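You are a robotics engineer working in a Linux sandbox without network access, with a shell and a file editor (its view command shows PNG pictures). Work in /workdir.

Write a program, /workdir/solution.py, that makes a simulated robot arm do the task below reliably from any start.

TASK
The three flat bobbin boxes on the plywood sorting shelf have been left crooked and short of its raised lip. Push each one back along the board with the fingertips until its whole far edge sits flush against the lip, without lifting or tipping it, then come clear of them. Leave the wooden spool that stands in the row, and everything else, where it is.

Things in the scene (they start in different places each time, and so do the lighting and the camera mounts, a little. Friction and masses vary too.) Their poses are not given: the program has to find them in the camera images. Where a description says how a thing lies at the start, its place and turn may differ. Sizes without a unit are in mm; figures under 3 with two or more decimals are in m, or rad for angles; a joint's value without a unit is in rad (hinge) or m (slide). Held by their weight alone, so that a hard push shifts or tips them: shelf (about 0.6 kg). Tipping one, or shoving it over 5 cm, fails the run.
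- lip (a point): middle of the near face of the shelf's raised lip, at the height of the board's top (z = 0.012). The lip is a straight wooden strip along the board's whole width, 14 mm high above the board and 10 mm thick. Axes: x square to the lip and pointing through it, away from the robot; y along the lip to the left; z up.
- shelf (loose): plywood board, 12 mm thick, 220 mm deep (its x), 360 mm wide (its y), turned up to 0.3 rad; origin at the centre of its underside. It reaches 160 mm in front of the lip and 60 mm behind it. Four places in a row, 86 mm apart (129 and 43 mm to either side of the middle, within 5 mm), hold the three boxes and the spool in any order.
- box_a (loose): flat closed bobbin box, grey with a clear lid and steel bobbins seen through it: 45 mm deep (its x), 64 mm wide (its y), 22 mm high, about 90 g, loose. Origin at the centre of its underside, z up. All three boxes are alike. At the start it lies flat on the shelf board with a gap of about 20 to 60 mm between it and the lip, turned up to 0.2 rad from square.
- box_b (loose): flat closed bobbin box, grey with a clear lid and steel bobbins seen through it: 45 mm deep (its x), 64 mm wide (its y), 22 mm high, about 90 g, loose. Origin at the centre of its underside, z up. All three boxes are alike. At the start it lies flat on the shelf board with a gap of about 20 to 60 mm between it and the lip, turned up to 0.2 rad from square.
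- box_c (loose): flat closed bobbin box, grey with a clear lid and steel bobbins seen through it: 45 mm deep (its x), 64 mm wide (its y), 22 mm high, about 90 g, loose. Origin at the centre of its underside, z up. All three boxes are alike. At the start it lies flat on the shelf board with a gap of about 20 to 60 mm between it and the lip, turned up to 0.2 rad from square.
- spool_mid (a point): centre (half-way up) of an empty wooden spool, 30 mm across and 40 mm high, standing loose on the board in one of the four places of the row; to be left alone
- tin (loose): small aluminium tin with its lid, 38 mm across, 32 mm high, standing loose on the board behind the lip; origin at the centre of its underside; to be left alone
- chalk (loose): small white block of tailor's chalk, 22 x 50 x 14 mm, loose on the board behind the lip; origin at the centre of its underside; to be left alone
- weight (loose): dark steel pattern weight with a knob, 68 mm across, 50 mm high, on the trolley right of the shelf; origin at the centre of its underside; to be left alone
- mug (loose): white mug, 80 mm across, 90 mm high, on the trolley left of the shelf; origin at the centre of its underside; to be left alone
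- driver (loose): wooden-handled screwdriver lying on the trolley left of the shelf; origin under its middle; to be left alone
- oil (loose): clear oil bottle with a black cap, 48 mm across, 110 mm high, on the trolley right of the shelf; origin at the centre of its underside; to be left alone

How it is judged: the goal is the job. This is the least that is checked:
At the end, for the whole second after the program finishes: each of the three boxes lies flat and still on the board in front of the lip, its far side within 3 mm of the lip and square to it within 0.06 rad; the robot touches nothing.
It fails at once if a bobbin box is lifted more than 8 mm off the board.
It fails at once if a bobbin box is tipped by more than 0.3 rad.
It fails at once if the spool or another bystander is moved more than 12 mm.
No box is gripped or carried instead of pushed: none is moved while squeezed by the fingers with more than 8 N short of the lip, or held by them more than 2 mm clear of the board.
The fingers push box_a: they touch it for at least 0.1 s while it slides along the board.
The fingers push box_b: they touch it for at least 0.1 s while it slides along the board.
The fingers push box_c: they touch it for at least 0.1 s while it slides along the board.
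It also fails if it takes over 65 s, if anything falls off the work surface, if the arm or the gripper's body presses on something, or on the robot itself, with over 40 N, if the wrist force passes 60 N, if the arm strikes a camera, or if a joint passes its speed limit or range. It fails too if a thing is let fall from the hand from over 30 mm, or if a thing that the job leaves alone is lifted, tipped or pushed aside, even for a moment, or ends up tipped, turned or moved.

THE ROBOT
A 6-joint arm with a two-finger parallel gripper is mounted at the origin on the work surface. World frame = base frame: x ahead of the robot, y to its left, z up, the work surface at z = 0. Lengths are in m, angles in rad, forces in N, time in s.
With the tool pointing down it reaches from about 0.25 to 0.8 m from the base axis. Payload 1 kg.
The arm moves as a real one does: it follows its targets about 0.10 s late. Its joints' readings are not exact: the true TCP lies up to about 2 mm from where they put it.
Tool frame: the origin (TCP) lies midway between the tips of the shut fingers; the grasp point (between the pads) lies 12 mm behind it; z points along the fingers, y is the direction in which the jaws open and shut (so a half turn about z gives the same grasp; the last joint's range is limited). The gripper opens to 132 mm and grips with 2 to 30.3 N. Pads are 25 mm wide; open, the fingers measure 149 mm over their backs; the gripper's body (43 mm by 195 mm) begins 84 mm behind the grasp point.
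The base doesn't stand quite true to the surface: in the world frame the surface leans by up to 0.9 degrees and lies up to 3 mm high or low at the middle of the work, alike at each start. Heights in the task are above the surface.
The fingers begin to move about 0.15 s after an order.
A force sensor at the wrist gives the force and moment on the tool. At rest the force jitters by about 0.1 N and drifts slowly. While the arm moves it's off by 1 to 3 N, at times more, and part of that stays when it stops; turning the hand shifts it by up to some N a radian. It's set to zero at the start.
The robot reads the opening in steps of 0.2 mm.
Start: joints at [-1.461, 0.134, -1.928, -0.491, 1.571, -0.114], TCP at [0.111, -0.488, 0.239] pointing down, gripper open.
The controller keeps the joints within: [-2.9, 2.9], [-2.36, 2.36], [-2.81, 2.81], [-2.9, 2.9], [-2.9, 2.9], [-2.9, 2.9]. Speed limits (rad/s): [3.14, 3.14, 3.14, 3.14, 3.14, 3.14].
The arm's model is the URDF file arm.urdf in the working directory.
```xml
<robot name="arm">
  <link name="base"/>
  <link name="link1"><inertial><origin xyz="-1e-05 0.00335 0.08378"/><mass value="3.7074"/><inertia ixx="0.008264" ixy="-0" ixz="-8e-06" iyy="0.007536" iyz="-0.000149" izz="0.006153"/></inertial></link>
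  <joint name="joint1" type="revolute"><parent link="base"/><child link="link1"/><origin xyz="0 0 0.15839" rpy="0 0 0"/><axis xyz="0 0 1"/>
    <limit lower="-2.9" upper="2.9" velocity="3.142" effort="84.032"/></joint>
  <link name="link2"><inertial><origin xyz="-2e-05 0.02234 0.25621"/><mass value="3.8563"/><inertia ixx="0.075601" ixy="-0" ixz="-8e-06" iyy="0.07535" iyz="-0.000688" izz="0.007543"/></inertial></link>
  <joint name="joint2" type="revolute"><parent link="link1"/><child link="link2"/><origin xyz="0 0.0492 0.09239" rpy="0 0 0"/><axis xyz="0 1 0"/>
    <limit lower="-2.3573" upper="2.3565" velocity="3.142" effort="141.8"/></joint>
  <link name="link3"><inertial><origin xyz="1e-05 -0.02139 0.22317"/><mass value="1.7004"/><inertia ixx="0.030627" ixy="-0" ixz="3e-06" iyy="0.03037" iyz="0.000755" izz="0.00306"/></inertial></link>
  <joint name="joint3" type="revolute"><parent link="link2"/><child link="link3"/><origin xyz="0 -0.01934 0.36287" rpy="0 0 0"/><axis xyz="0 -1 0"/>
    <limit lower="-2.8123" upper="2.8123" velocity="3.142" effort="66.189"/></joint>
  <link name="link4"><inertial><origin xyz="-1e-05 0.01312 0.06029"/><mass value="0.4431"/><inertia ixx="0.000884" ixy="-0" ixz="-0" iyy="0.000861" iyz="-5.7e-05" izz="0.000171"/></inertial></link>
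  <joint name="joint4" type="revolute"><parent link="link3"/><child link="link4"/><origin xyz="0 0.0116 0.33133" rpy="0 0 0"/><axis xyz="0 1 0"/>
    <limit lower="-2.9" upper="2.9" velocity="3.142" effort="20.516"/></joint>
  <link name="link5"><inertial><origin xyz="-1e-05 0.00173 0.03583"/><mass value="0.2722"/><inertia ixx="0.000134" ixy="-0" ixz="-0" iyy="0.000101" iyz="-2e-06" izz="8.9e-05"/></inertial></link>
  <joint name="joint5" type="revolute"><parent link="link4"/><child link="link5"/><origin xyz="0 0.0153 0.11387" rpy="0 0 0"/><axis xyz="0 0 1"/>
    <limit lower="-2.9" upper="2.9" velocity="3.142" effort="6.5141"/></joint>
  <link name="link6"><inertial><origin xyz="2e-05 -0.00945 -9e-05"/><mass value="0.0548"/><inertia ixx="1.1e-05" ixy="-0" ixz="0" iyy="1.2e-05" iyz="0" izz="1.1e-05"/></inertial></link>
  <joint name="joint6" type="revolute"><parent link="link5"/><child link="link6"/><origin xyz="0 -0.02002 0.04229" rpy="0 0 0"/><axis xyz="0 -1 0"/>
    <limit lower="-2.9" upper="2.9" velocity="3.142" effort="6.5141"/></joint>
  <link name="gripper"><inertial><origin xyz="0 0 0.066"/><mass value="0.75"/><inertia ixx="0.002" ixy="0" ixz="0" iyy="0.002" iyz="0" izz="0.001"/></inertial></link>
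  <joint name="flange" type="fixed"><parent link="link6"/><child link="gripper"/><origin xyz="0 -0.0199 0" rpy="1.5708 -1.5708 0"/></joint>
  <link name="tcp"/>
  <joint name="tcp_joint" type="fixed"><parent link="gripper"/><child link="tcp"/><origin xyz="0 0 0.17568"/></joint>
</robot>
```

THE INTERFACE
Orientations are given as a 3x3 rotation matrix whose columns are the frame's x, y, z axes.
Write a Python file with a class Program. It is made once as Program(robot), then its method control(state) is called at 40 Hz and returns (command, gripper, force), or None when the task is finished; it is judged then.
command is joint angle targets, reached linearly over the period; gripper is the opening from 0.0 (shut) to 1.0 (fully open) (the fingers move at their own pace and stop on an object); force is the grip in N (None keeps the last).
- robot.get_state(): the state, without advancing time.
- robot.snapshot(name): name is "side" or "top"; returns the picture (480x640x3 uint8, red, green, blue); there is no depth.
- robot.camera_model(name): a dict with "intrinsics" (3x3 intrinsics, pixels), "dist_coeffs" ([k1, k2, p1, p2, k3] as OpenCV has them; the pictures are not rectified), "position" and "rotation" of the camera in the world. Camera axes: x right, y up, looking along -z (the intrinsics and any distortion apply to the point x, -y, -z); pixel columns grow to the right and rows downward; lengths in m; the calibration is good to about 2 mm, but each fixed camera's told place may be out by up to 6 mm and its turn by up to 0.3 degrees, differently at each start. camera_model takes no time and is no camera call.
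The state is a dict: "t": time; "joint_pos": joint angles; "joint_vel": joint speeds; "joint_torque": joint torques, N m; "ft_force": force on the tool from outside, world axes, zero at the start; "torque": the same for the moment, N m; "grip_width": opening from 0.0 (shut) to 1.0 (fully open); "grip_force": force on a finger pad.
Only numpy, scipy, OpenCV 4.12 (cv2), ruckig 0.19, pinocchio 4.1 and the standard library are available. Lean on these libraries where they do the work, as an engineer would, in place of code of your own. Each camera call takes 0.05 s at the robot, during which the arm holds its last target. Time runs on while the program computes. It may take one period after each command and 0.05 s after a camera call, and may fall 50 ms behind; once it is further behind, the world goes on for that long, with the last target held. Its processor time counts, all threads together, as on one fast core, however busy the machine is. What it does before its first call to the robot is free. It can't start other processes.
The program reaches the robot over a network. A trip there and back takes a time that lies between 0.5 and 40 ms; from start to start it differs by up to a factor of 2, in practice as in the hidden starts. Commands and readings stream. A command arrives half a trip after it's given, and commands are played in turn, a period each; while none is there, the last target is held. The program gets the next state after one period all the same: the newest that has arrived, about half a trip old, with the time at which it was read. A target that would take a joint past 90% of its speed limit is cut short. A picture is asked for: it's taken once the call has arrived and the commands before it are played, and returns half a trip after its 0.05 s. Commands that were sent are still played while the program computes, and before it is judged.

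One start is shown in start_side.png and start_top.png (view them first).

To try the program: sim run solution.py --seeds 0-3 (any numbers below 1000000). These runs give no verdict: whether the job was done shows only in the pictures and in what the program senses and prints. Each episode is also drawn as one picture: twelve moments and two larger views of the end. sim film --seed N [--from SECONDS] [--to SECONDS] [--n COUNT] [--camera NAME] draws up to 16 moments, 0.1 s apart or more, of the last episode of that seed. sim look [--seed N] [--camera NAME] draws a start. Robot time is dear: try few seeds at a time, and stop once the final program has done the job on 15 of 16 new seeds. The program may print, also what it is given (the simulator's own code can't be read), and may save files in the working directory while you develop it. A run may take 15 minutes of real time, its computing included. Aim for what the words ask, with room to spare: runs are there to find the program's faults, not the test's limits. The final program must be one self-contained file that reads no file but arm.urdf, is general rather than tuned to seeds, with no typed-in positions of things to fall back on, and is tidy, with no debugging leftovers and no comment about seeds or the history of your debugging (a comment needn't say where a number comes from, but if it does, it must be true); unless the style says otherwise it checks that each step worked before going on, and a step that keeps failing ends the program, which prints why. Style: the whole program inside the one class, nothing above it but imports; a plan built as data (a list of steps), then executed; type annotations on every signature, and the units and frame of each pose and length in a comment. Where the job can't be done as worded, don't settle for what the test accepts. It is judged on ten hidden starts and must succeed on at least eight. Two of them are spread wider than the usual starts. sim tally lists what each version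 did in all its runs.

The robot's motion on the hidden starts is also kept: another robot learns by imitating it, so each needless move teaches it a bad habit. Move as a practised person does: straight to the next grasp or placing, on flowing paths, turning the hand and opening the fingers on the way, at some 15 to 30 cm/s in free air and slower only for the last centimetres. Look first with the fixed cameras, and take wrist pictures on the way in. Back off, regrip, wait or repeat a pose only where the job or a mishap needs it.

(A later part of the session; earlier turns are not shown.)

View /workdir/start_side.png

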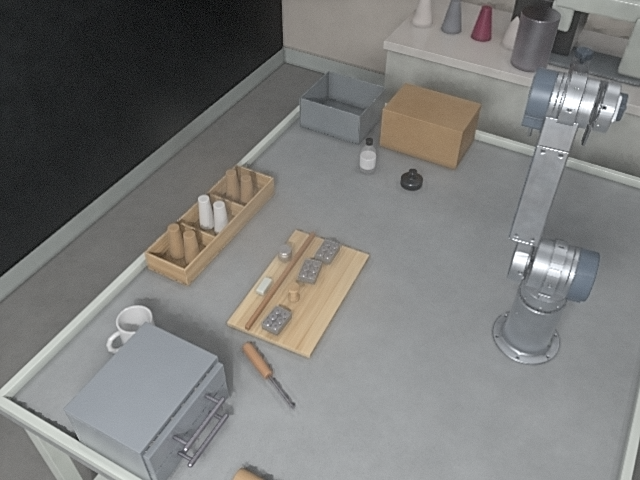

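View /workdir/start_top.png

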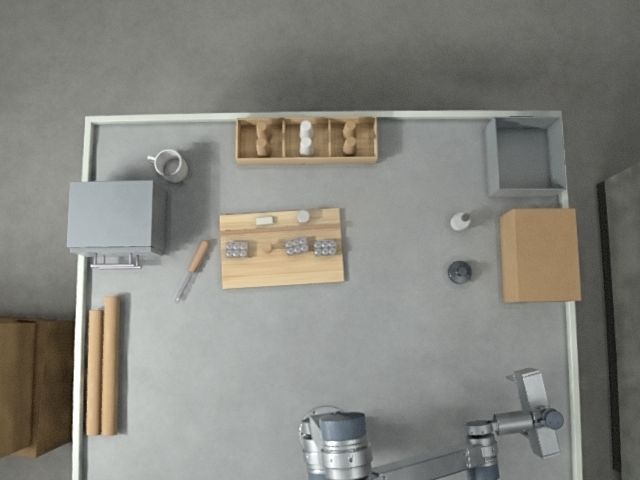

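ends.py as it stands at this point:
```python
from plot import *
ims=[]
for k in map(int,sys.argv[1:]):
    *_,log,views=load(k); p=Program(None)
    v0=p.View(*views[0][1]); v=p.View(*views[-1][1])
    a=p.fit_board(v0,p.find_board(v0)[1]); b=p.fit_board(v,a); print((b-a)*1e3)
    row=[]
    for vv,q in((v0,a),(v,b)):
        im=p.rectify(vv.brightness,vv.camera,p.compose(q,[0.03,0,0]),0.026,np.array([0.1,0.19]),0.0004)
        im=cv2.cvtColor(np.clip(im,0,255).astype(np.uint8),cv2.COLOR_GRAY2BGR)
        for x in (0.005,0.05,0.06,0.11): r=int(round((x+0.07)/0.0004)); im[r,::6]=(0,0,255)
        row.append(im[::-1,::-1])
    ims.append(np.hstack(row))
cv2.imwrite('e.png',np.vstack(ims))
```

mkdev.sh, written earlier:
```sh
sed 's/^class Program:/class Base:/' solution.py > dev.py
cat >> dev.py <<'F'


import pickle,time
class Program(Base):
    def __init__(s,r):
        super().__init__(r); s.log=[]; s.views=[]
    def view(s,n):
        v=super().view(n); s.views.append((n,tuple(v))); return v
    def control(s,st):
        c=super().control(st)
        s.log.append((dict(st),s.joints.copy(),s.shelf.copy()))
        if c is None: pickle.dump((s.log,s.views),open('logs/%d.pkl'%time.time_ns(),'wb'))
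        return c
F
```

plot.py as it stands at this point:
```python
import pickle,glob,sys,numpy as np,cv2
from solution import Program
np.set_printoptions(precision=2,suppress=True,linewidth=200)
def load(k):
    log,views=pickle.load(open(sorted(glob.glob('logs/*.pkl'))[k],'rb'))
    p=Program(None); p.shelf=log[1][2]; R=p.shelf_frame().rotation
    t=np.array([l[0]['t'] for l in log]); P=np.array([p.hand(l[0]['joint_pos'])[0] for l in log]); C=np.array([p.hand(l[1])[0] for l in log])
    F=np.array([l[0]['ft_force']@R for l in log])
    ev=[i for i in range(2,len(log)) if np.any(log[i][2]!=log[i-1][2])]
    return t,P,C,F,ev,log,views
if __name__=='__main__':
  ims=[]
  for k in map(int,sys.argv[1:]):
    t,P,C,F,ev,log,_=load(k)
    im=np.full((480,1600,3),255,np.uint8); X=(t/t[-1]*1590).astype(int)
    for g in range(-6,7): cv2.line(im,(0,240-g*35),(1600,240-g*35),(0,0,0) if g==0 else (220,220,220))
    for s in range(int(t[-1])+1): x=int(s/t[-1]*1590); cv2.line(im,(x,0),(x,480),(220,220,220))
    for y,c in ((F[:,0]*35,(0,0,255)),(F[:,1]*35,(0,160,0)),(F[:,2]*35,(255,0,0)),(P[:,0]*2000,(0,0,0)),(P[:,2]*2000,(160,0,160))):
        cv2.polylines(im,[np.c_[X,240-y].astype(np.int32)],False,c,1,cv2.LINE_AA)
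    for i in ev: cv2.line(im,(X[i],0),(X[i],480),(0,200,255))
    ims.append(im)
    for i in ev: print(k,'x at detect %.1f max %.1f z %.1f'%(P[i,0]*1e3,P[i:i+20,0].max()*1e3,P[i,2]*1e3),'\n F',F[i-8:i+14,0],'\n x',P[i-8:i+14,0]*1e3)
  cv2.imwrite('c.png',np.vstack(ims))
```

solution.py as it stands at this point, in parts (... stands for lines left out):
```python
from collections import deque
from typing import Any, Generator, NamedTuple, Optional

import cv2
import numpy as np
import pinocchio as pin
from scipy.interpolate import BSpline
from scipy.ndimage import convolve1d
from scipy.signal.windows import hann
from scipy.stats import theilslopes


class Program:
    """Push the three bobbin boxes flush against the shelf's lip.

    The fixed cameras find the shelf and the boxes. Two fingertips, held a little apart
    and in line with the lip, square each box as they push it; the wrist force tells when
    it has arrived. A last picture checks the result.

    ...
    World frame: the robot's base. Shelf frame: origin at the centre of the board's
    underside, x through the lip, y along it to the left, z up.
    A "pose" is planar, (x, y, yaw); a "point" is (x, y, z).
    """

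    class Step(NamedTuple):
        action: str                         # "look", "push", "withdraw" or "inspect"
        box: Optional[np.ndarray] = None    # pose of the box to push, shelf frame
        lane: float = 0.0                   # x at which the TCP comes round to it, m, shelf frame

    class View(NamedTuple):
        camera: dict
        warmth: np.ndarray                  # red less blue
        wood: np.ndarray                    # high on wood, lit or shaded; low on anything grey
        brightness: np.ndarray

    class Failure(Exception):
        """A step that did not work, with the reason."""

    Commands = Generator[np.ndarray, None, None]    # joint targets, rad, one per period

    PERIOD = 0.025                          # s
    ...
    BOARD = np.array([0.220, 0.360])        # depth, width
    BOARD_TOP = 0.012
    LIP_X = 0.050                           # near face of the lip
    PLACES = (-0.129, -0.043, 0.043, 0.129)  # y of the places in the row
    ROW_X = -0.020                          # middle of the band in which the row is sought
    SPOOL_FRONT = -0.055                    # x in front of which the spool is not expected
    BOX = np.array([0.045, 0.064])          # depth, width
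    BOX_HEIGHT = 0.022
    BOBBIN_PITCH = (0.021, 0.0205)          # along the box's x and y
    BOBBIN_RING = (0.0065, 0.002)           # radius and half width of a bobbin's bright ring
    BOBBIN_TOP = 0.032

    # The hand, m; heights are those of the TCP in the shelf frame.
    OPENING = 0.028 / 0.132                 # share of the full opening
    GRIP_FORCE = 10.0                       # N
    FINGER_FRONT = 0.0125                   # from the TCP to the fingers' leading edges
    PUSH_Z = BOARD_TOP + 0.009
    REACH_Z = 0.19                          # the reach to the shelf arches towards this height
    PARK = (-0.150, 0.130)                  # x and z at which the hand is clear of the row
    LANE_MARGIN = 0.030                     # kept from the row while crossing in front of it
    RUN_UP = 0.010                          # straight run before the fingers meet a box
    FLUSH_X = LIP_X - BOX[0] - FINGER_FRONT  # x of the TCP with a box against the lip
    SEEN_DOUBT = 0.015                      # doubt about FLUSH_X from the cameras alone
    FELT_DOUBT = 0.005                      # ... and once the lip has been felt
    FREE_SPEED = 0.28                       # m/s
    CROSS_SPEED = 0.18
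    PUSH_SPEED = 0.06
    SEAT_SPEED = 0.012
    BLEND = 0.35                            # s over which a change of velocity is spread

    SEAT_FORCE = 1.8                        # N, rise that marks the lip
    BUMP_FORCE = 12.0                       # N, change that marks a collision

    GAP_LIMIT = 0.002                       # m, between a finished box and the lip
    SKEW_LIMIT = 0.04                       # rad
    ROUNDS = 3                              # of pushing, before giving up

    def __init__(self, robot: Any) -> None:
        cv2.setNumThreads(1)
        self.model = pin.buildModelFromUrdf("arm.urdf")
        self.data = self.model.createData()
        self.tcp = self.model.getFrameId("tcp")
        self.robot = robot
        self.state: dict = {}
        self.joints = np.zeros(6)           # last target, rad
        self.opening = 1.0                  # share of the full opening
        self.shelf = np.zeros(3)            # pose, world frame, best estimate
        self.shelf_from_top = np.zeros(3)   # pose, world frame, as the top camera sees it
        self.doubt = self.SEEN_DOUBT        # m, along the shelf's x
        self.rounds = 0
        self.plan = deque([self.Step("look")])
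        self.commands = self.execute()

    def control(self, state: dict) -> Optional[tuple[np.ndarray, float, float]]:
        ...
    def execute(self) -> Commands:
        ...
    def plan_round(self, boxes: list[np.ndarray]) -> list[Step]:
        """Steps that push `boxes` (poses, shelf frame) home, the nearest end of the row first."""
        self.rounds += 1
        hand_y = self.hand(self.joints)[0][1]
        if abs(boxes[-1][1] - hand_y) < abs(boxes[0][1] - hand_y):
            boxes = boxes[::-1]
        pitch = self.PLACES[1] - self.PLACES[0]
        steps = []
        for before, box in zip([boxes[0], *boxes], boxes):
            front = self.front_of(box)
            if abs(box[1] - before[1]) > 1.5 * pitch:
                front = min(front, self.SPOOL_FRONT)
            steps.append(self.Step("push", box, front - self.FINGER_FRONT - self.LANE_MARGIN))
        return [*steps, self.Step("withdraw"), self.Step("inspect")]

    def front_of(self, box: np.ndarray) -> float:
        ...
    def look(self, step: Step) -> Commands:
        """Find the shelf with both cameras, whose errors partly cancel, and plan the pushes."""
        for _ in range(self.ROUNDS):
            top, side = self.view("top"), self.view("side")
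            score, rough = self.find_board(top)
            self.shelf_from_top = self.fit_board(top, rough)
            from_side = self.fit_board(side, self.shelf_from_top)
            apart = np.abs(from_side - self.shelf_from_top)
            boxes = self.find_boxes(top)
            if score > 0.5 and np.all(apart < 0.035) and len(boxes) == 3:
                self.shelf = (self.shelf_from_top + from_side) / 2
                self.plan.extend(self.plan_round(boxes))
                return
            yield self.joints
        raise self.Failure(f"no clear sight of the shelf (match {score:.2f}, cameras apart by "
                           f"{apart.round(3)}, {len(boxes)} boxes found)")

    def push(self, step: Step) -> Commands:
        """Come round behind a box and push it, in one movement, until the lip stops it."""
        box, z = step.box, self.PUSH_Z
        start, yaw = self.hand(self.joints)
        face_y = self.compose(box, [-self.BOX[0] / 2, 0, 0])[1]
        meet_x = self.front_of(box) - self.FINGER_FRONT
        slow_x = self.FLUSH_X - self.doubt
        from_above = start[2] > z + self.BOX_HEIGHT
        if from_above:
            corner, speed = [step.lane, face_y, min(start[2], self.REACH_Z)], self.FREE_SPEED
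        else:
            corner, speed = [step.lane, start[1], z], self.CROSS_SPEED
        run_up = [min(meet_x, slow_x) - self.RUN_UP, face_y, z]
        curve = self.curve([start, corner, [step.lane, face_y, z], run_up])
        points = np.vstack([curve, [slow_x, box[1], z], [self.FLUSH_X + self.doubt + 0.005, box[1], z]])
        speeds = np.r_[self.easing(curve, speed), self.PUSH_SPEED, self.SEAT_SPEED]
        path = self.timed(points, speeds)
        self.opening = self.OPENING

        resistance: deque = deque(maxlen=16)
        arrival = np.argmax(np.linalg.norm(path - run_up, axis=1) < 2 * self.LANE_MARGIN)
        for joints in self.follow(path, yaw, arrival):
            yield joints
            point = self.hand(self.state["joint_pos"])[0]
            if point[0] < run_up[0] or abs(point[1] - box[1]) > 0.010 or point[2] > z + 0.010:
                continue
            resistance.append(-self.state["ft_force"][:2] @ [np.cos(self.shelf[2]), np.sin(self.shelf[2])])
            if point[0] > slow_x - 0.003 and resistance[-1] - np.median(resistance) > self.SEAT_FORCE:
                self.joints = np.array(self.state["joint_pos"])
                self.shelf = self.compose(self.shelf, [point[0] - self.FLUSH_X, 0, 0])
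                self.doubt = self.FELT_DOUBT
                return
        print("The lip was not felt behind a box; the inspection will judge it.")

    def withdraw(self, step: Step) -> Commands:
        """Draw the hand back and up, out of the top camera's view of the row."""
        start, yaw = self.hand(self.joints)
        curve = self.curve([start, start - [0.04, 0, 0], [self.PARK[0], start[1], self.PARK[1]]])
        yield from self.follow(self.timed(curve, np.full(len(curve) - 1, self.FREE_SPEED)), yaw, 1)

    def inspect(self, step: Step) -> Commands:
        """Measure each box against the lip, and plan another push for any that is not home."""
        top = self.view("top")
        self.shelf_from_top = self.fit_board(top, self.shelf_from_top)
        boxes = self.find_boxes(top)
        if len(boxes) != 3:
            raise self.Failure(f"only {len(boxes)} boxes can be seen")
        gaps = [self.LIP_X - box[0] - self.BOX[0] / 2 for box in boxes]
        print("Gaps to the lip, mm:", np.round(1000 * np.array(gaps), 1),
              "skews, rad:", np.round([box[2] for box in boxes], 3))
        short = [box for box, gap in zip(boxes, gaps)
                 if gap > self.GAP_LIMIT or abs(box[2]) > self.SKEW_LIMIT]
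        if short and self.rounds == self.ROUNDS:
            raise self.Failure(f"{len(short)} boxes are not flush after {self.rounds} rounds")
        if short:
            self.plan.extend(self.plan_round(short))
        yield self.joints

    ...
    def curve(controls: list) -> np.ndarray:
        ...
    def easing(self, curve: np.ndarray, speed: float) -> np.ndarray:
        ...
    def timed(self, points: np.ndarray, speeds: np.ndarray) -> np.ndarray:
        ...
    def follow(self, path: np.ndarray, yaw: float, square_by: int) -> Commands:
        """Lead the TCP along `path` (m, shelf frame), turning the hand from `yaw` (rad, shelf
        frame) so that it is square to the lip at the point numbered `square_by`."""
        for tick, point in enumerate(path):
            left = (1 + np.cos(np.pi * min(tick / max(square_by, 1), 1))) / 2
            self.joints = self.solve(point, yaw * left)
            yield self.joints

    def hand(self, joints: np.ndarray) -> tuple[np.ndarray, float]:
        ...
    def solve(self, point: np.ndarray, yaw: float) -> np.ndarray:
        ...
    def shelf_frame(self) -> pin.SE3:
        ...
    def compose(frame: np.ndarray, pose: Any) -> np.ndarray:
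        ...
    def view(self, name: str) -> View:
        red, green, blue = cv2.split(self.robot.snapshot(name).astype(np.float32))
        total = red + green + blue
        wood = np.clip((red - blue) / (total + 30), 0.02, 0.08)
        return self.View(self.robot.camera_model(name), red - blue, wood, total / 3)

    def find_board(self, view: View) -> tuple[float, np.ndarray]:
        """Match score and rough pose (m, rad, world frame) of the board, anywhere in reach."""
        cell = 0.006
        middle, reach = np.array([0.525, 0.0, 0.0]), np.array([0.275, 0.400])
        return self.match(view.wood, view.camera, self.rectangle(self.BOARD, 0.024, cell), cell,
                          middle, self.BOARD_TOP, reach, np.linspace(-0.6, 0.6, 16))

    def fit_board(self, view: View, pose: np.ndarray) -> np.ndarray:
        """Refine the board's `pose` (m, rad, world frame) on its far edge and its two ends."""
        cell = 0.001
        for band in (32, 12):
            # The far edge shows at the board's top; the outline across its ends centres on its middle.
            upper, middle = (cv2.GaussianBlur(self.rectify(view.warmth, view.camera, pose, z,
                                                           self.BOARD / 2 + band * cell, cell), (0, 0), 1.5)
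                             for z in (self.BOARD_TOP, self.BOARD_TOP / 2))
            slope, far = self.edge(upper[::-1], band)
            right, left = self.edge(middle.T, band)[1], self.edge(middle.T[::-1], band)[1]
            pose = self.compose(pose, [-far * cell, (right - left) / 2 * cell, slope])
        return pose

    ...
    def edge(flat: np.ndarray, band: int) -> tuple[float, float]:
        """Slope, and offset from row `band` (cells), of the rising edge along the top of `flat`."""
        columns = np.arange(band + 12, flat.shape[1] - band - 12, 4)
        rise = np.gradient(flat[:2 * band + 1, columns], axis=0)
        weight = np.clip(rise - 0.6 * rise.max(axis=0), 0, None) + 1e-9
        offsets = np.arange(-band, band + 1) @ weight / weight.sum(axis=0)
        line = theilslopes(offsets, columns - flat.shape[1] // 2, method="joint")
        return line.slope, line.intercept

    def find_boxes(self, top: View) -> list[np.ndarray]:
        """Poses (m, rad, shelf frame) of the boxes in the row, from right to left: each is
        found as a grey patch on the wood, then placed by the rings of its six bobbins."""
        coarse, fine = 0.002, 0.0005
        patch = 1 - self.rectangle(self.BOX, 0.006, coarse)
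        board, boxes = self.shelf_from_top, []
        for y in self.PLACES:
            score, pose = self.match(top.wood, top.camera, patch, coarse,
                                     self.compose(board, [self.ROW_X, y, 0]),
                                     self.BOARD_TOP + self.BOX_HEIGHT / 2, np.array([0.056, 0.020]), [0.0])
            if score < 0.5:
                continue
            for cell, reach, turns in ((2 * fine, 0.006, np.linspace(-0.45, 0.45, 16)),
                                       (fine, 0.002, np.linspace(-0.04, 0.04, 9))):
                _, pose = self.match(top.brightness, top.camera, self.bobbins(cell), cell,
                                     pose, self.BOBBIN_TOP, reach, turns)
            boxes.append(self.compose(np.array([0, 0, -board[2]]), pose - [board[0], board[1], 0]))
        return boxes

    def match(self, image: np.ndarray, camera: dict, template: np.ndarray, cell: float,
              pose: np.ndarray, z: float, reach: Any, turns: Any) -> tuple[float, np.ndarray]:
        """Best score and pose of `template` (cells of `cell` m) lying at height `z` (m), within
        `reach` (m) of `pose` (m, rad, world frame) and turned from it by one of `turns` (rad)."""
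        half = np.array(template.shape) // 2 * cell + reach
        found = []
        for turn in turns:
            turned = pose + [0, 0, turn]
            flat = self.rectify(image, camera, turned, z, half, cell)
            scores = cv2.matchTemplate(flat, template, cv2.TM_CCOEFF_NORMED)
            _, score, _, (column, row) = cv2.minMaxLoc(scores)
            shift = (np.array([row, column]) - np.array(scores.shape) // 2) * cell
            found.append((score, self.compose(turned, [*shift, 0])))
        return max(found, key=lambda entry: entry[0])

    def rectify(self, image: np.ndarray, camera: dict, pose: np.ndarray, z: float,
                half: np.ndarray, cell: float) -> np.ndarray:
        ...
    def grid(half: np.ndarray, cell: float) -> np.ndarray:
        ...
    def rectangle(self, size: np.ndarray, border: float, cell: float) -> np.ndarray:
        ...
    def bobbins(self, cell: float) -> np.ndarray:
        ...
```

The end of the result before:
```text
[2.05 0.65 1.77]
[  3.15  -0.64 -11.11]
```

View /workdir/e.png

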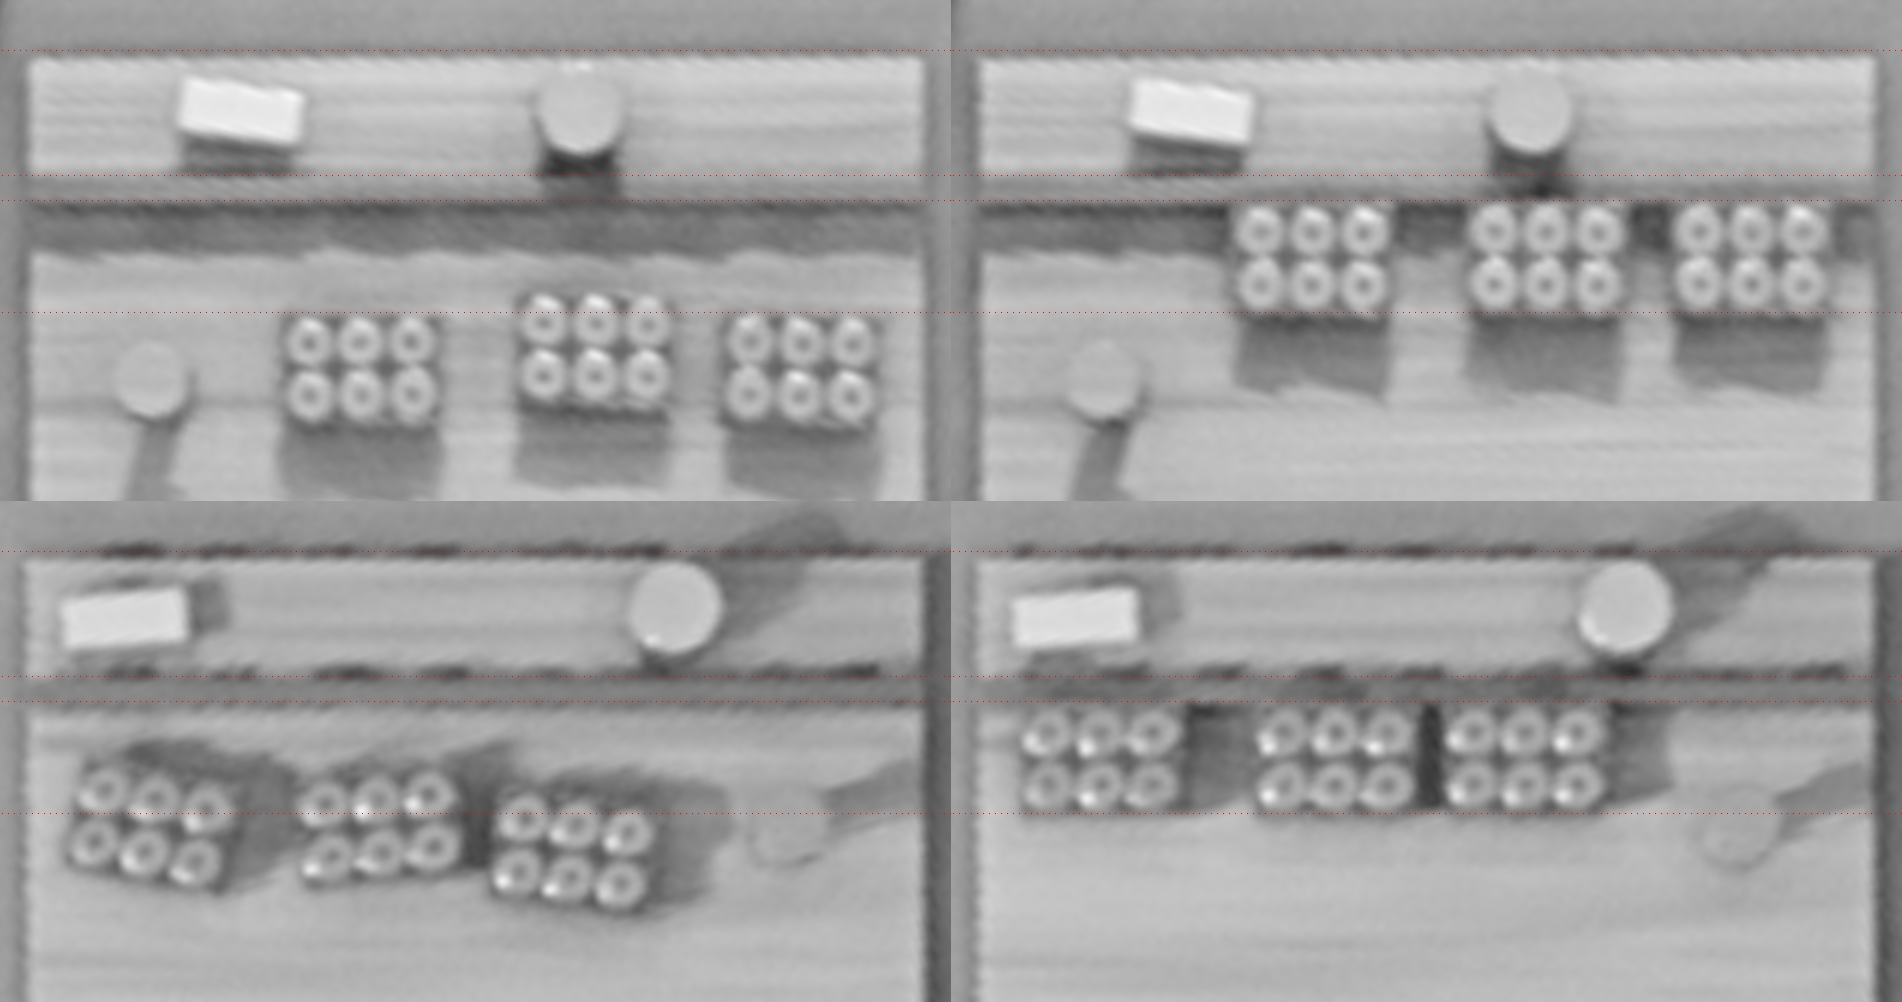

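```bash
cd /workdir; sed 's/^class Program:/class Base:/' solution.py > probe.py; cat >> probe.py <<'E'

class Program(Base):
    def plan_round(s,b): return [s.Step('probe')]
    def probe(s,step):
        s.opening=s.OPENING
        for x,y in ((-0.092,-0.14),(-0.092,0.14)):
            st,yaw=s.hand(s.joints)
            pts=np.array([st,[st[0],st[1],max(st[2],0.06)+1e-4],[x,y,0.08],[x,y,0.024]])
            p=s.timed(pts,np.array([.2,.25,.1])); yield from s.follow(p,yaw,len(p)-20)
            for _ in range(10): yield s.joints
            f0=s.state['ft_force'][2]
            for j in s.follow(s.timed(np.array([[x,y,0.024],[x,y,0.0]]),np.array([0.006])),0,1):
                yield j
                if s.state['ft_force'][2]-f0>2:
                    q=s.hand(s.state['joint_pos'])[0]; print('touch',s.shelf_frame().act(q)); s.joints=np.array(s.state['joint_pos']); break
        st,yaw=s.hand(s.joints)
        yield from s.follow(s.timed(np.array([st,st+[0,0,.02]]),np.array([0.1])),0,1)
E
sim run probe.py --seeds 5-6 | grep -v drawn
cat > noise.py <<'E'
from plot import *
V=[];N=[]
for k in range(len(glob.glob('logs/*.pkl'))):
    t,P,C,F,ev,log,_=load(k)
    v=np.r_[0,np.linalg.norm(np.diff(P,axis=0),axis=1)/0.025]
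    for e in ev:
        s=e
        while P[s-1,0]<P[s,0] and abs(P[s,1]-P[e,1])<0.01 and P[s,2]<0.031: s-=1
        for i in range(s+6,e-1):
            b=np.median(F[max(s,i-40):i+1],0)
            V.append(v[i]);N.append(np.r_[F[i]-b,F[i-1:i+1].mean(0)-b])
V=np.array(V);N=np.array(N)
for a,b in((0,.011),(.011,.015),(.015,.03),(.03,.05),(.05,.08)):
    m=(V>=a)&(V<b)
    if m.any(): print(a,b,m.sum(),'mean',N[m].mean(0),'sd',N[m].std(0),'max -x',(-N[m][:,[0,3]]).max(0))
E
python noise.py
```

```text
seed 5: ran (11.95 s, 0.25 s of it while the program computed)
  peaks (forces smoothed over 0.04 s; joint_speed as a share of its limit): {'wrist_N': 7.81, 'joint_speed': 0.19}
  printed:
    touch [ 0.46054786 -0.10772714  0.01320224]
    touch [0.49707115 0.16949936 0.01425631]
    Done: all three boxes are flush against the lip.
seed 6: ran (11.63 s, 0.17 s of it while the program computed)
  peaks (forces smoothed over 0.04 s; joint_speed as a share of its limit): {'wrist_N': 5.75, 'joint_speed': 0.17}
  printed:
    touch [ 0.45775112 -0.28126111  0.01263967]
    touch [ 0.47809224 -0.00190955  0.01366481]
    Done: all three boxes are flush against the lip.
2 run
0 0.011 47 mean [-0.17  0.04  0.14 -0.15  0.05  0.14] sd [0.23 0.26 0.26 0.22 0.23 0.25] max -x [0.7  0.65]
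0.011 0.015 139 mean [-0.03 -0.03  0.01 -0.03 -0.03  0.01] sd [0.19 0.22 0.25 0.17 0.19 0.23] max -x [0.78 0.7 ]
0.015 0.03 25 mean [0.08 0.04 0.16 0.12 0.06 0.16] sd [0.29 0.25 0.26 0.29 0.21 0.24] max -x [0.41 0.34]
0.03 0.05 27 mean [0.23 0.09 0.26 0.18 0.08 0.27] sd [0.4  0.28 0.34 0.36 0.25 0.3 ] max -x [0.41 0.58]
0.05 0.08 208 mean [-0.07 -0.03  0.18 -0.07 -0.03  0.17] sd [0.46 0.45 0.5  0.41 0.39 0.44] max -x [1.5  1.37]
```

```bash
cd /workdir; python - <<'E'
s=open('solution.py').read()
def rep(a,b):
    global s
    assert s.count(a)==1,a
    s=s.replace(a,b)
def between(a,b,new):
    global s
    s=s[:s.index(a)]+new+s[s.index(b):]
rep("from typing import","from operator import itemgetter\nfrom typing import")
rep("key=lambda entry: entry[0]","key=itemgetter(0)")
rep("# pose of the box to push, shelf frame","# pose of the box to push, m and rad, shelf frame")
rep("    BOBBIN_TOP = 0.032\n","    BOBBIN_TOP = 0.032\n    COLOUR_BLEED = 0.0012                   # the wood's colour shows this far beyond its edge\n")
rep("[-far * cell, (right","[-far * cell - self.COLOUR_BLEED, (right")
rep("            pose = self.compose(pose, [-far * cell - self.COLOUR_BLEED, (right - left) / 2 * cell, slope])",
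    "            shift = [-far * cell - self.COLOUR_BLEED, (right - left) / 2 * cell, slope]\n            pose = self.compose(pose, shift)")
between("            # The far edge shows","            slope, far =",'''            # The far edge shows at the board's top; the outline of its ends centres on its middle.
            half = self.BOARD / 2 + band * cell
            upper, middle = (self.rectify(view.warmth, view.camera, pose, z, half, cell)
                             for z in (self.BOARD_TOP, self.BOARD_TOP / 2))
''')
rep("        rise = np.gradient(flat[:2 * band + 1, columns], axis=0)","        rise = np.gradient(cv2.GaussianBlur(flat[:2 * band + 1], (0, 0), 1.5)[:, columns], axis=0)")
between("    PARK = (","    GAP_LIMIT",'''    PARK_Z = 0.130                          # height at which the hand ends
    PARK_BACK = 0.140                       # how far it draws back from the row for that
    MIN_RADIUS = 0.290                      # ... but no nearer than this to the base's axis
    LANE_MARGIN = 0.030                     # kept from the row while crossing in front of it
    RUN_UP = 0.010                          # straight run before the fingers meet a box
    FLUSH_X = LIP_X - BOX[0] - FINGER_FRONT  # x of the TCP with a box against the lip

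    FREE_SPEED = 0.28                       # m/s
    CROSS_SPEED = 0.18                      # m/s, from one box round to the next
    PUSH_SPEED = 0.065                      # m/s
    BLEND = 0.35                            # s over which a change of velocity is spread

    # The shelf slides under a few newtons and the arm stops late, so the lip is met slowly.
    SEEN = Seating(doubt=0.014, speed=0.011)  # while only the cameras have placed the lip
    FELT = Seating(doubt=0.004, speed=0.007)  # once it has been touched
    LIP_FORCE = (2.2, 1.05)                 # N, rise that marks the lip at pushing and seating speed
    BUMP_FORCE = 15.0                       # N, change that marks a collision

''')
rep("    class View(",'''    class Seating(NamedTuple):
        doubt: float                        # m, along the shelf's x, about where the lip is
        speed: float                        # m/s, within that distance of it

    class View(''')
rep("    ROUNDS = 3                              # of pushing, before giving up","    ROUNDS = 3                              # of looking, or of pushing, before giving up")
between("        self.shelf = np.zeros(3) ","        self.rounds = 0",'''        self.shelf = np.zeros(3)            # pose, m and rad, world frame: best estimate
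        self.shelf_from_top = np.zeros(3)   # the same as the top camera alone sees it
        self.top_error = np.zeros(3)        # that camera's pose less the mean of both cameras'
        self.seating = self.SEEN
''')
rep('''        """Steps that push `boxes` (poses, shelf frame) home, the nearest end of the row first."""
        self.rounds += 1
''','''        """Steps that push `boxes` (poses, m and rad, shelf frame) home, nearest end first."""
        self.rounds += 1
        self.shelf, self.seating = self.shelf_from_top - self.top_error, self.SEEN
''')
rep("self.shelf = (self.shelf_from_top + from_side) / 2","self.top_error = (self.shelf_from_top - from_side) / 2")
between("    def push(","    def inspect(",'''    def push(self, step: Step) -> Commands:
        """Come round behind a box and push it, in one movement, until the lip stops it."""
        # Points are those of the TCP; m, shelf frame.
        box, z = step.box, self.PUSH_Z
        start, yaw = self.hand(self.joints)
        face_y = self.compose(box, [-self.BOX[0] / 2, 0, 0])[1]
        slow_x = self.FLUSH_X - self.seating.doubt
        last_x = self.FLUSH_X + self.seating.doubt + self.GAP_LIMIT
        run_up = [min(self.front_of(box) - self.FINGER_FRONT, slow_x) - self.RUN_UP, face_y, z]
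        if start[2] > z + self.BOX_HEIGHT:
            corner, speed = [step.lane, face_y, min(start[2], self.REACH_Z)], self.FREE_SPEED
        else:
            corner, speed = [step.lane, start[1], z], self.CROSS_SPEED
        curve = self.curve([start, corner, [step.lane, face_y, z], run_up])
        path = self.timed(np.vstack([curve, [slow_x, box[1], z], [last_x, box[1], z]]),
                          np.r_[self.easing(curve, speed), self.PUSH_SPEED, self.seating.speed])
        near = int(np.argmax(np.linalg.norm(path - run_up, axis=1) < 2 * self.LANE_MARGIN))
        behind = int(np.argmin(np.linalg.norm(path - run_up, axis=1)))

        # The sensor's offset wanders, so the lip is told by a rise over the recent readings.
        self.opening = self.OPENING
        backward = -self.shelf_frame().rotation[:, 0]
        resistance: deque = deque(maxlen=24)
        for tick, joints in enumerate(self.follow(path, yaw, near)):
            yield joints
            if tick < behind:
                continue
            x = self.hand(self.state["joint_pos"])[0][0]
            resistance.append(self.state["ft_force"] @ backward)
            limit = np.interp(x - slow_x, [-0.002, 0.002], self.LIP_FORCE, left=np.inf)
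            if resistance[-1] - np.median(resistance) > limit:
                self.joints = np.array(self.state["joint_pos"])
                self.shelf = self.compose(self.shelf, [x - self.FLUSH_X, 0, 0])
                self.seating = self.FELT
                return
        print("The lip was not felt behind a box; the inspection will judge it.")

    def withdraw(self, step: Step) -> Commands:
        """Draw the hand back and up, out of the top camera's view of the row."""
        start, yaw = self.hand(self.joints)     # m and rad, shelf frame
        radius = np.linalg.norm(self.shelf_frame().act(start)[:2])
        back = np.clip(radius - self.MIN_RADIUS, self.LANE_MARGIN, self.PARK_BACK)
        curve = self.curve([start, start - [back / 3, 0, 0], [start[0] - back, start[1], self.PARK_Z]])
        yield from self.follow(self.timed(curve, np.full(len(curve) - 1, self.FREE_SPEED)), yaw, 1)

''')
rep('''        for tick, point in enumerate(path):
''','''        force = np.array(self.state["ft_force"])
        for tick, point in enumerate(path):
            if np.linalg.norm(self.state["ft_force"] - force) > self.BUMP_FORCE:
                raise self.Failure("the hand met something unexpected")
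''')
rep('''        print("Gaps to the lip, mm:", np.round(1000 * np.array(gaps), 1),
              "skews, rad:", np.round([box[2] for box in boxes], 3))
''','''        print("Gap and skew of each box:",
              ", ".join(f"{1000 * gap:.1f} mm {box[2]:.2f} rad" for box, gap in zip(boxes, gaps)))
''')
rep("gaps = [self.LIP_X - box[0] - self.BOX[0] / 2 for box in boxes]","gaps = [self.LIP_X - box[0] - self.BOX[0] / 2 for box in boxes]     # m")
rep("        cell = 0.006\n","        cell = 0.006                        # m\n")
rep("np.array([0.275, 0.400])\n","np.array([0.275, 0.400])   # m, world frame\n")
rep("        cell = 0.001\n","        cell = 0.001                        # m\n")
rep("coarse, fine = 0.002, 0.0005\n","coarse, fine = 0.002, 0.0005        # cell sizes, m\n")
open('solution.py','w').write(s)
E
cat > sum.py <<'E'
from plot import *
fs=sorted(glob.glob('logs/*.pkl'))
for k in range(-int(sys.argv[1]),0):
    t,P,C,F,ev,log,views=load(k); p=Program(None)
    v0=p.View(*views[0][1]); v=p.View(*views[-1][1])
    a=p.fit_board(v0,p.find_board(v0)[1]); b=p.fit_board(v,a)
    p.shelf_from_top=a; b0=np.array(p.find_boxes(v0)); p.shelf_from_top=b; b1=np.array(p.find_boxes(v))
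    print(k,'shelf',a,'moved',((b-a)*1e3).round(1),'lip err',np.round([P[i,0]*1e3+7.5 for i in ev],1),'step',np.round([np.median(F[i-23:i+1,0])-F[i,0] for i in ev],1),'sustain',np.round([np.median(F[i-23:i+1,0])-F[i+1:i+3,0].mean() for i in ev],1),'dy',((b1-b0)[:,1]*1e3).round(0),'th0',b0[:,2])
E
sh mkdev.sh; sim run dev.py --seeds 2-7 | grep -v drawn; python sum.py 6; python noise.py
```

```text
seed 2: ran (11.84 s, 0.38 s of it while the program computed)
  peaks (forces smoothed over 0.04 s; joint_speed as a share of its limit): {'wrist_N': 4.35, 'joint_speed': 0.3}
  printed:
    Gap and skew of each box: 0.5 mm -0.02 rad, 1.5 mm -0.02 rad, 1.0 mm -0.02 rad
    Done: all three boxes are flush against the lip.
seed 3: ran (13.34 s, 0.39 s of it while the program computed)
  peaks (forces smoothed over 0.04 s; joint_speed as a share of its limit): {'wrist_N': 5.23, 'joint_speed': 0.35}
  printed:
    Gap and skew of each box: -0.1 mm 0.00 rad, -0.0 mm 0.00 rad, -0.0 mm -0.01 rad
    Done: all three boxes are flush against the lip.
seed 4: ran (12.98 s, 0.39 s of it while the program computed)
  peaks (forces smoothed over 0.04 s; joint_speed as a share of its limit): {'wrist_N': 3.5, 'joint_speed': 0.28}
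  printed:
    Gap and skew of each box: 0.0 mm -0.01 rad, 0.0 mm -0.01 rad, 0.5 mm -0.01 rad
    Done: all three boxes are flush against the lip.
seed 5: ran (13.79 s, 0.38 s of it while the program computed)
  peaks (forces smoothed over 0.04 s; joint_speed as a share of its limit): {'wrist_N': 4.08, 'joint_speed': 0.28}
  printed:
    Gap and skew of each box: -0.0 mm -0.02 rad, -0.5 mm 0.00 rad, -0.5 mm -0.02 rad
    Done: all three boxes are flush against the lip.
seed 6: ran (13.2 s, 0.4 s of it while the program computed)
  peaks (forces smoothed over 0.04 s; joint_speed as a share of its limit): {'wrist_N': 3.43, 'joint_speed': 0.31}
  printed:
    Gap and skew of each box: 0.5 mm 0.00 rad, 0.9 mm 0.00 rad, 0.9 mm 0.00 rad
    Done: all three boxes are flush against the lip.
seed 7: ran (12.96 s, 0.4 s of it while the program computed)
  peaks (forces smoothed over 0.04 s; joint_speed as a share of its limit): {'wrist_N': 3.27, 'joint_speed': 0.39}
  printed:
    Gap and skew of each box: 0.4 mm 0.00 rad, 0.5 mm 0.00 rad, 0.4 mm 0.00 rad
    Done: all three boxes are flush against the lip.
6 run
-6 shelf [ 0.54 -0.1  -0.25] moved [ 1.1 -0.2 -2.1] lip err [-9.6 -9.5 -9.6] step [2.  2.6 1.1] sustain [3.4 3.2 2.2] dy [ 0. -1. -2.] th0 [-0.18 -0.14  0.06]
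-5 shelf [ 0.57  0.02 -0.13] moved [ 0.9 -0.1  2.3] lip err [-0.3 -0.5 -1.9] step [2.6 1.4 2.1] sustain [2.1 3.6 1.6] dy [-1. -0. -1.] th0 [ 0.14 -0.11 -0.18]
-4 shelf [ 0.52 -0.05  0.05] moved [0.8 0.1 2.2] lip err [-2.  -2.2 -2.2] step [3.6 3.1 2.5] sustain [2.7 3.9 2.2] dy [-0.  1. -1.] th0 [ 0.   -0.13  0.18]
-3 shelf [ 0.56  0.06 -0.26] moved [ 1.  -0.1  1. ] lip err [4.5 4.3 3.8] step [1.2 2.  3.1] sustain [2.  2.5 2.3] dy [-2. -1. -2.] th0 [ 0.   -0.13 -0.05]
-2 shelf [ 0.56 -0.15 -0.07] moved [ 1.1  0.1 -1.6] lip err [-2.4 -2.  -1.7] step [3.4 2.6 1.8] sustain [2.6 1.9 1.4] dy [-0. -0. -1.] th0 [-0.07  0.12  0.14]
-1 shelf [ 0.47  0.03 -0.16] moved [1.  0.  0.7] lip err [-2.8 -2.6 -2.4] step [2.7 2.7 1.9] sustain [2.1 2.7 1.5] dy [-1. -1. -2.] th0 [ 0.13 -0.09  0.02]
0 0.011 358 mean [-0.06  0.02 -0.09 -0.05  0.02 -0.08] sd [0.22 0.2  0.32 0.21 0.18 0.31] max -x [0.7  0.65]
0.011 0.015 276 mean [-0.   -0.01 -0.06 -0.   -0.01 -0.05] sd [0.21 0.22 0.28 0.19 0.2  0.25] max -x [0.78 0.7 ]
0.015 0.03 62 mean [0.05 0.03 0.14 0.08 0.05 0.11] sd [0.29 0.24 0.26 0.28 0.21 0.26] max -x [0.61 0.58]
0.03 0.05 75 mean [ 0.17 -0.02  0.02  0.15 -0.01  0.03] sd [0.37 0.31 0.44 0.34 0.29 0.4 ] max -x [0.87 0.62]
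0.05 0.08 772 mean [-0.15 -0.05  0.19 -0.14 -0.05  0.19] sd [0.48 0.47 0.47 0.42 0.41 0.41] max -x [2.03 1.89]
```

```bash
cd /workdir; cat > gl.py <<'E'
from plot import *
for k in range(8):
    *_,log,views=load(k); p=Program(None)
    v0=p.View(*views[0][1]); v=p.View(*views[-1][1])
    a=p.fit_board(v0,p.find_board(v0)[1]); b=p.fit_board(v,a); p.shelf_from_top=b
    o=[]
    for br in (v.brightness,np.log(v.brightness+10)):
        B=np.array(p.find_boxes(v._replace(brightness=br))); o+=[((0.0275-B[:,0])*1e3).round(1),B[:,2]]
    cell=.001
    f=p.rectify(v.warmth,v.camera,b,0.012,p.BOARD/2+12*cell,cell)
    print(k,b,*o,'near',p.edge(f,12)[1].round(1),'ends',(p.edge(f.T,12)[1]+p.edge(f.T[::-1],12)[1]).round(1)/2)
E
python gl.py; python ends.py 2 5
```

View /workdir/e.png

```text
0 [0.49 0.09 0.27] [-0.5 -0.5 -0. ] [-0.01 -0.01 -0.01] [-0.5 -0.5 -0. ] [-0.01 -0.01 -0.01] near -0.9 ends -0.8
1 [ 0.5  -0.05 -0.31] [0.5 0.9 0.5] [0. 0. 0.] [0.5 0.9 0.5] [0. 0. 0.] near -1.0 ends -1.4
2 [ 0.54 -0.1  -0.25] [0.5 1.5 1. ] [-0.02 -0.02 -0.02] [0.5 1.  1. ] [-0.02 -0.02 -0.02] near 2.8 ends -1.4
3 [ 0.57  0.02 -0.13] [-0.  -0.5 -0.5] [-0.02  0.   -0.02] [-0. -0.  0.] [-0.02  0.   -0.02] near 3.2 ends -0.85
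4 [ 0.52 -0.05  0.05] [-0.1 -0.  -0. ] [ 0.    0.   -0.01] [-0.1 -0.  -0. ] [-0.01  0.   -0.01] near -0.9 ends -1.25
5 [ 0.56  0.06 -0.26] [0.  0.  0.5] [-0.01 -0.01 -0.01] [0.  0.  0.5] [-0.01 -0.01 -0.01] near 4.3 ends -0.8
6 [ 0.56 -0.15 -0.07] [0.5 0.9 0.9] [0. 0. 0.] [0.5 1.  0.9] [0. 0. 0.] near 1.7 ends -0.9
7 [ 0.47  0.03 -0.16] [0.4 0.5 0.4] [0. 0. 0.] [0.5 0.5 0.5] [0. 0. 0.] near -0.4 ends -0.95
[ 1.07 -0.21 -2.08]
[ 0.99 -0.11  1.02]
```

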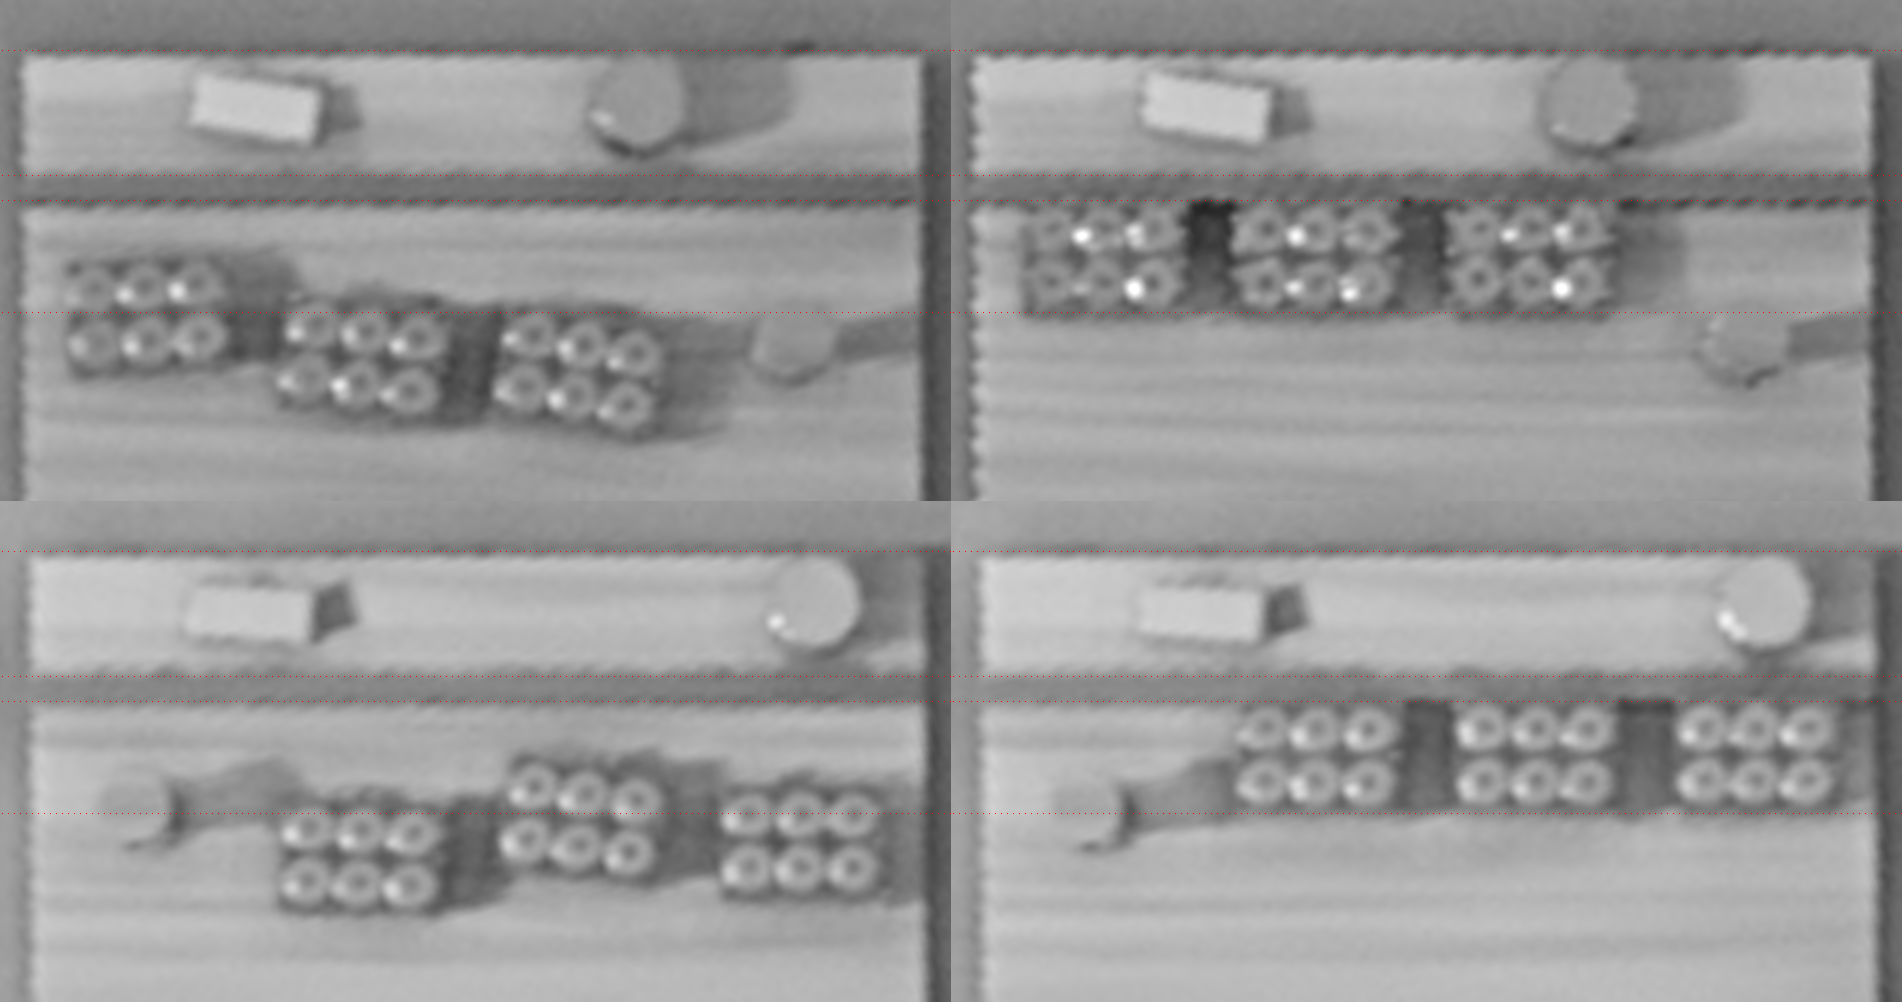

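```bash
cd /workdir; sed -i 's/red - blue, wood, total \/ 3)/red - blue, wood, np.log(total + 30))/; s/^        brightness: np.ndarray$/        brightness: np.ndarray              # logarithmic, so that glints count for little/; s/COLOUR_BLEED = 0.0012/COLOUR_BLEED = 0.0015/' solution.py
sh mkdev.sh
sed 's/^class Program(Base)/class Dev(Base)/' dev.py > s1.py; cp s1.py s2.py
cat >> s1.py <<'E'

class Program(Dev):
    def plan_round(s,b):
        if s.rounds==0: s.top_error=s.top_error+[-0.004,0.012,0.01]
        return super().plan_round(b)
E
cat >> s2.py <<'E'

class Program(Dev):
    fired=False
    def control(s,st):
        if not s.fired and s.rounds and s.hand(st['joint_pos'])[0][2]<0.025 and s.hand(st['joint_pos'])[0][0]>s.FLUSH_X-0.012:
            s.fired=True; st=dict(st); st['ft_force']=st['ft_force']-[3,0,0]
        return super().control(st)
E
sim run s1.py --seeds 8-9 | grep -v drawn;  sim run s2.py --seeds 10 | grep -v drawn; python sum.py 3; sim tally
```

```text
seed 8: ran (12.99 s, 0.29 s of it while the program computed)
  peaks (forces smoothed over 0.04 s; joint_speed as a share of its limit): {'wrist_N': 4.63, 'joint_speed': 0.35}
  printed:
    Gap and skew of each box: -0.1 mm 0.00 rad, -0.5 mm 0.00 rad, -0.0 mm -0.02 rad
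    Done: all three boxes are flush against the lip.
seed 9: ran (12.75 s, 0.39 s of it while the program computed)
  peaks (forces smoothed over 0.04 s; joint_speed as a share of its limit): {'wrist_N': 3.55, 'joint_speed': 0.36}
  printed:
    Gap and skew of each box: -0.0 mm 0.01 rad, -0.0 mm -0.01 rad, -0.1 mm -0.01 rad
    Done: all three boxes are flush against the lip.
2 run
seed 10: ran (23.3 s, 0.56 s of it while the program computed)
  peaks (forces smoothed over 0.04 s; joint_speed as a share of its limit): {'wrist_N': 4.21, 'joint_speed': 0.34}
  printed:
    The lip was not felt behind a box; the inspection will judge it.
    The lip was not felt behind a box; the inspection will judge it.
    Gap and skew of each box: 15.5 mm -0.01 rad, 9.5 mm -0.01 rad, 9.0 mm -0.02 rad
    Gap and skew of each box: -0.6 mm -0.01 rad, 0.0 mm 0.00 rad, 0.5 mm -0.01 rad
    Done: all three boxes are flush against the lip.
1 run
-3 shelf [ 0.54 -0.11  0.16] moved [ 1.3  0.2 -2. ] lip err [-5.6 -6.3 -7. ] step [3.4 2.3 2.2] sustain [2.7 2.8 1.7] dy [-0. -1. -1.] th0 [-0.18  0.11  0.17]
-2 shelf [0.51 0.06 0.17] moved [0.8 0.1 4. ] lip err [ 1.2 -0.6 -2.6] step [2.6 2.8 1.1] sustain [2.6 3.7 1.4] dy [ 0. -0. -2.] th0 [-0.1  -0.06 -0.03]
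-1 shelf [ 0.5  -0.11 -0.22] moved [ 0.9 -0.3 -2.7] lip err [ -11.9 -140.7    2.7    4.     5. ] step [2.9 0.2 1.9 3.1 2.6] sustain [-0.1 -0.3  1.9  3.1  2.1] dy [ 1. -2. -3.] th0 [-0.06  0.14  0.17]
version 1, cap.py: 12 runs, on seeds 0-11; peak wrist force 0 N, highest fall 0 mm, largest shift of a thing to be left alone 0 mm
version 2, dev.py: 2 runs, on seeds 0-1; peak wrist force 5 N, highest fall 0 mm, largest shift of a thing to be left alone 5 mm
version 3, probe.py: 2 runs, on seeds 5-6; peak wrist force 8 N, highest fall 0 mm, largest shift of a thing to be left alone 0 mm
version 4, dev.py: 6 runs, on seeds 2-7; peak wrist force 5 N, highest fall 0 mm, largest shift of a thing to be left alone 1 mm
version 5, s1.py: 2 runs, on seeds 8-9; peak wrist force 5 N, highest fall 0 mm, largest shift of a thing to be left alone 2 mm
version 6, s2.py: 1 runs, on seeds 10; peak wrist force 4 N, highest fall 0 mm, largest shift of a thing to be left alone 1 mm
The program as it stands hasn't run.
```

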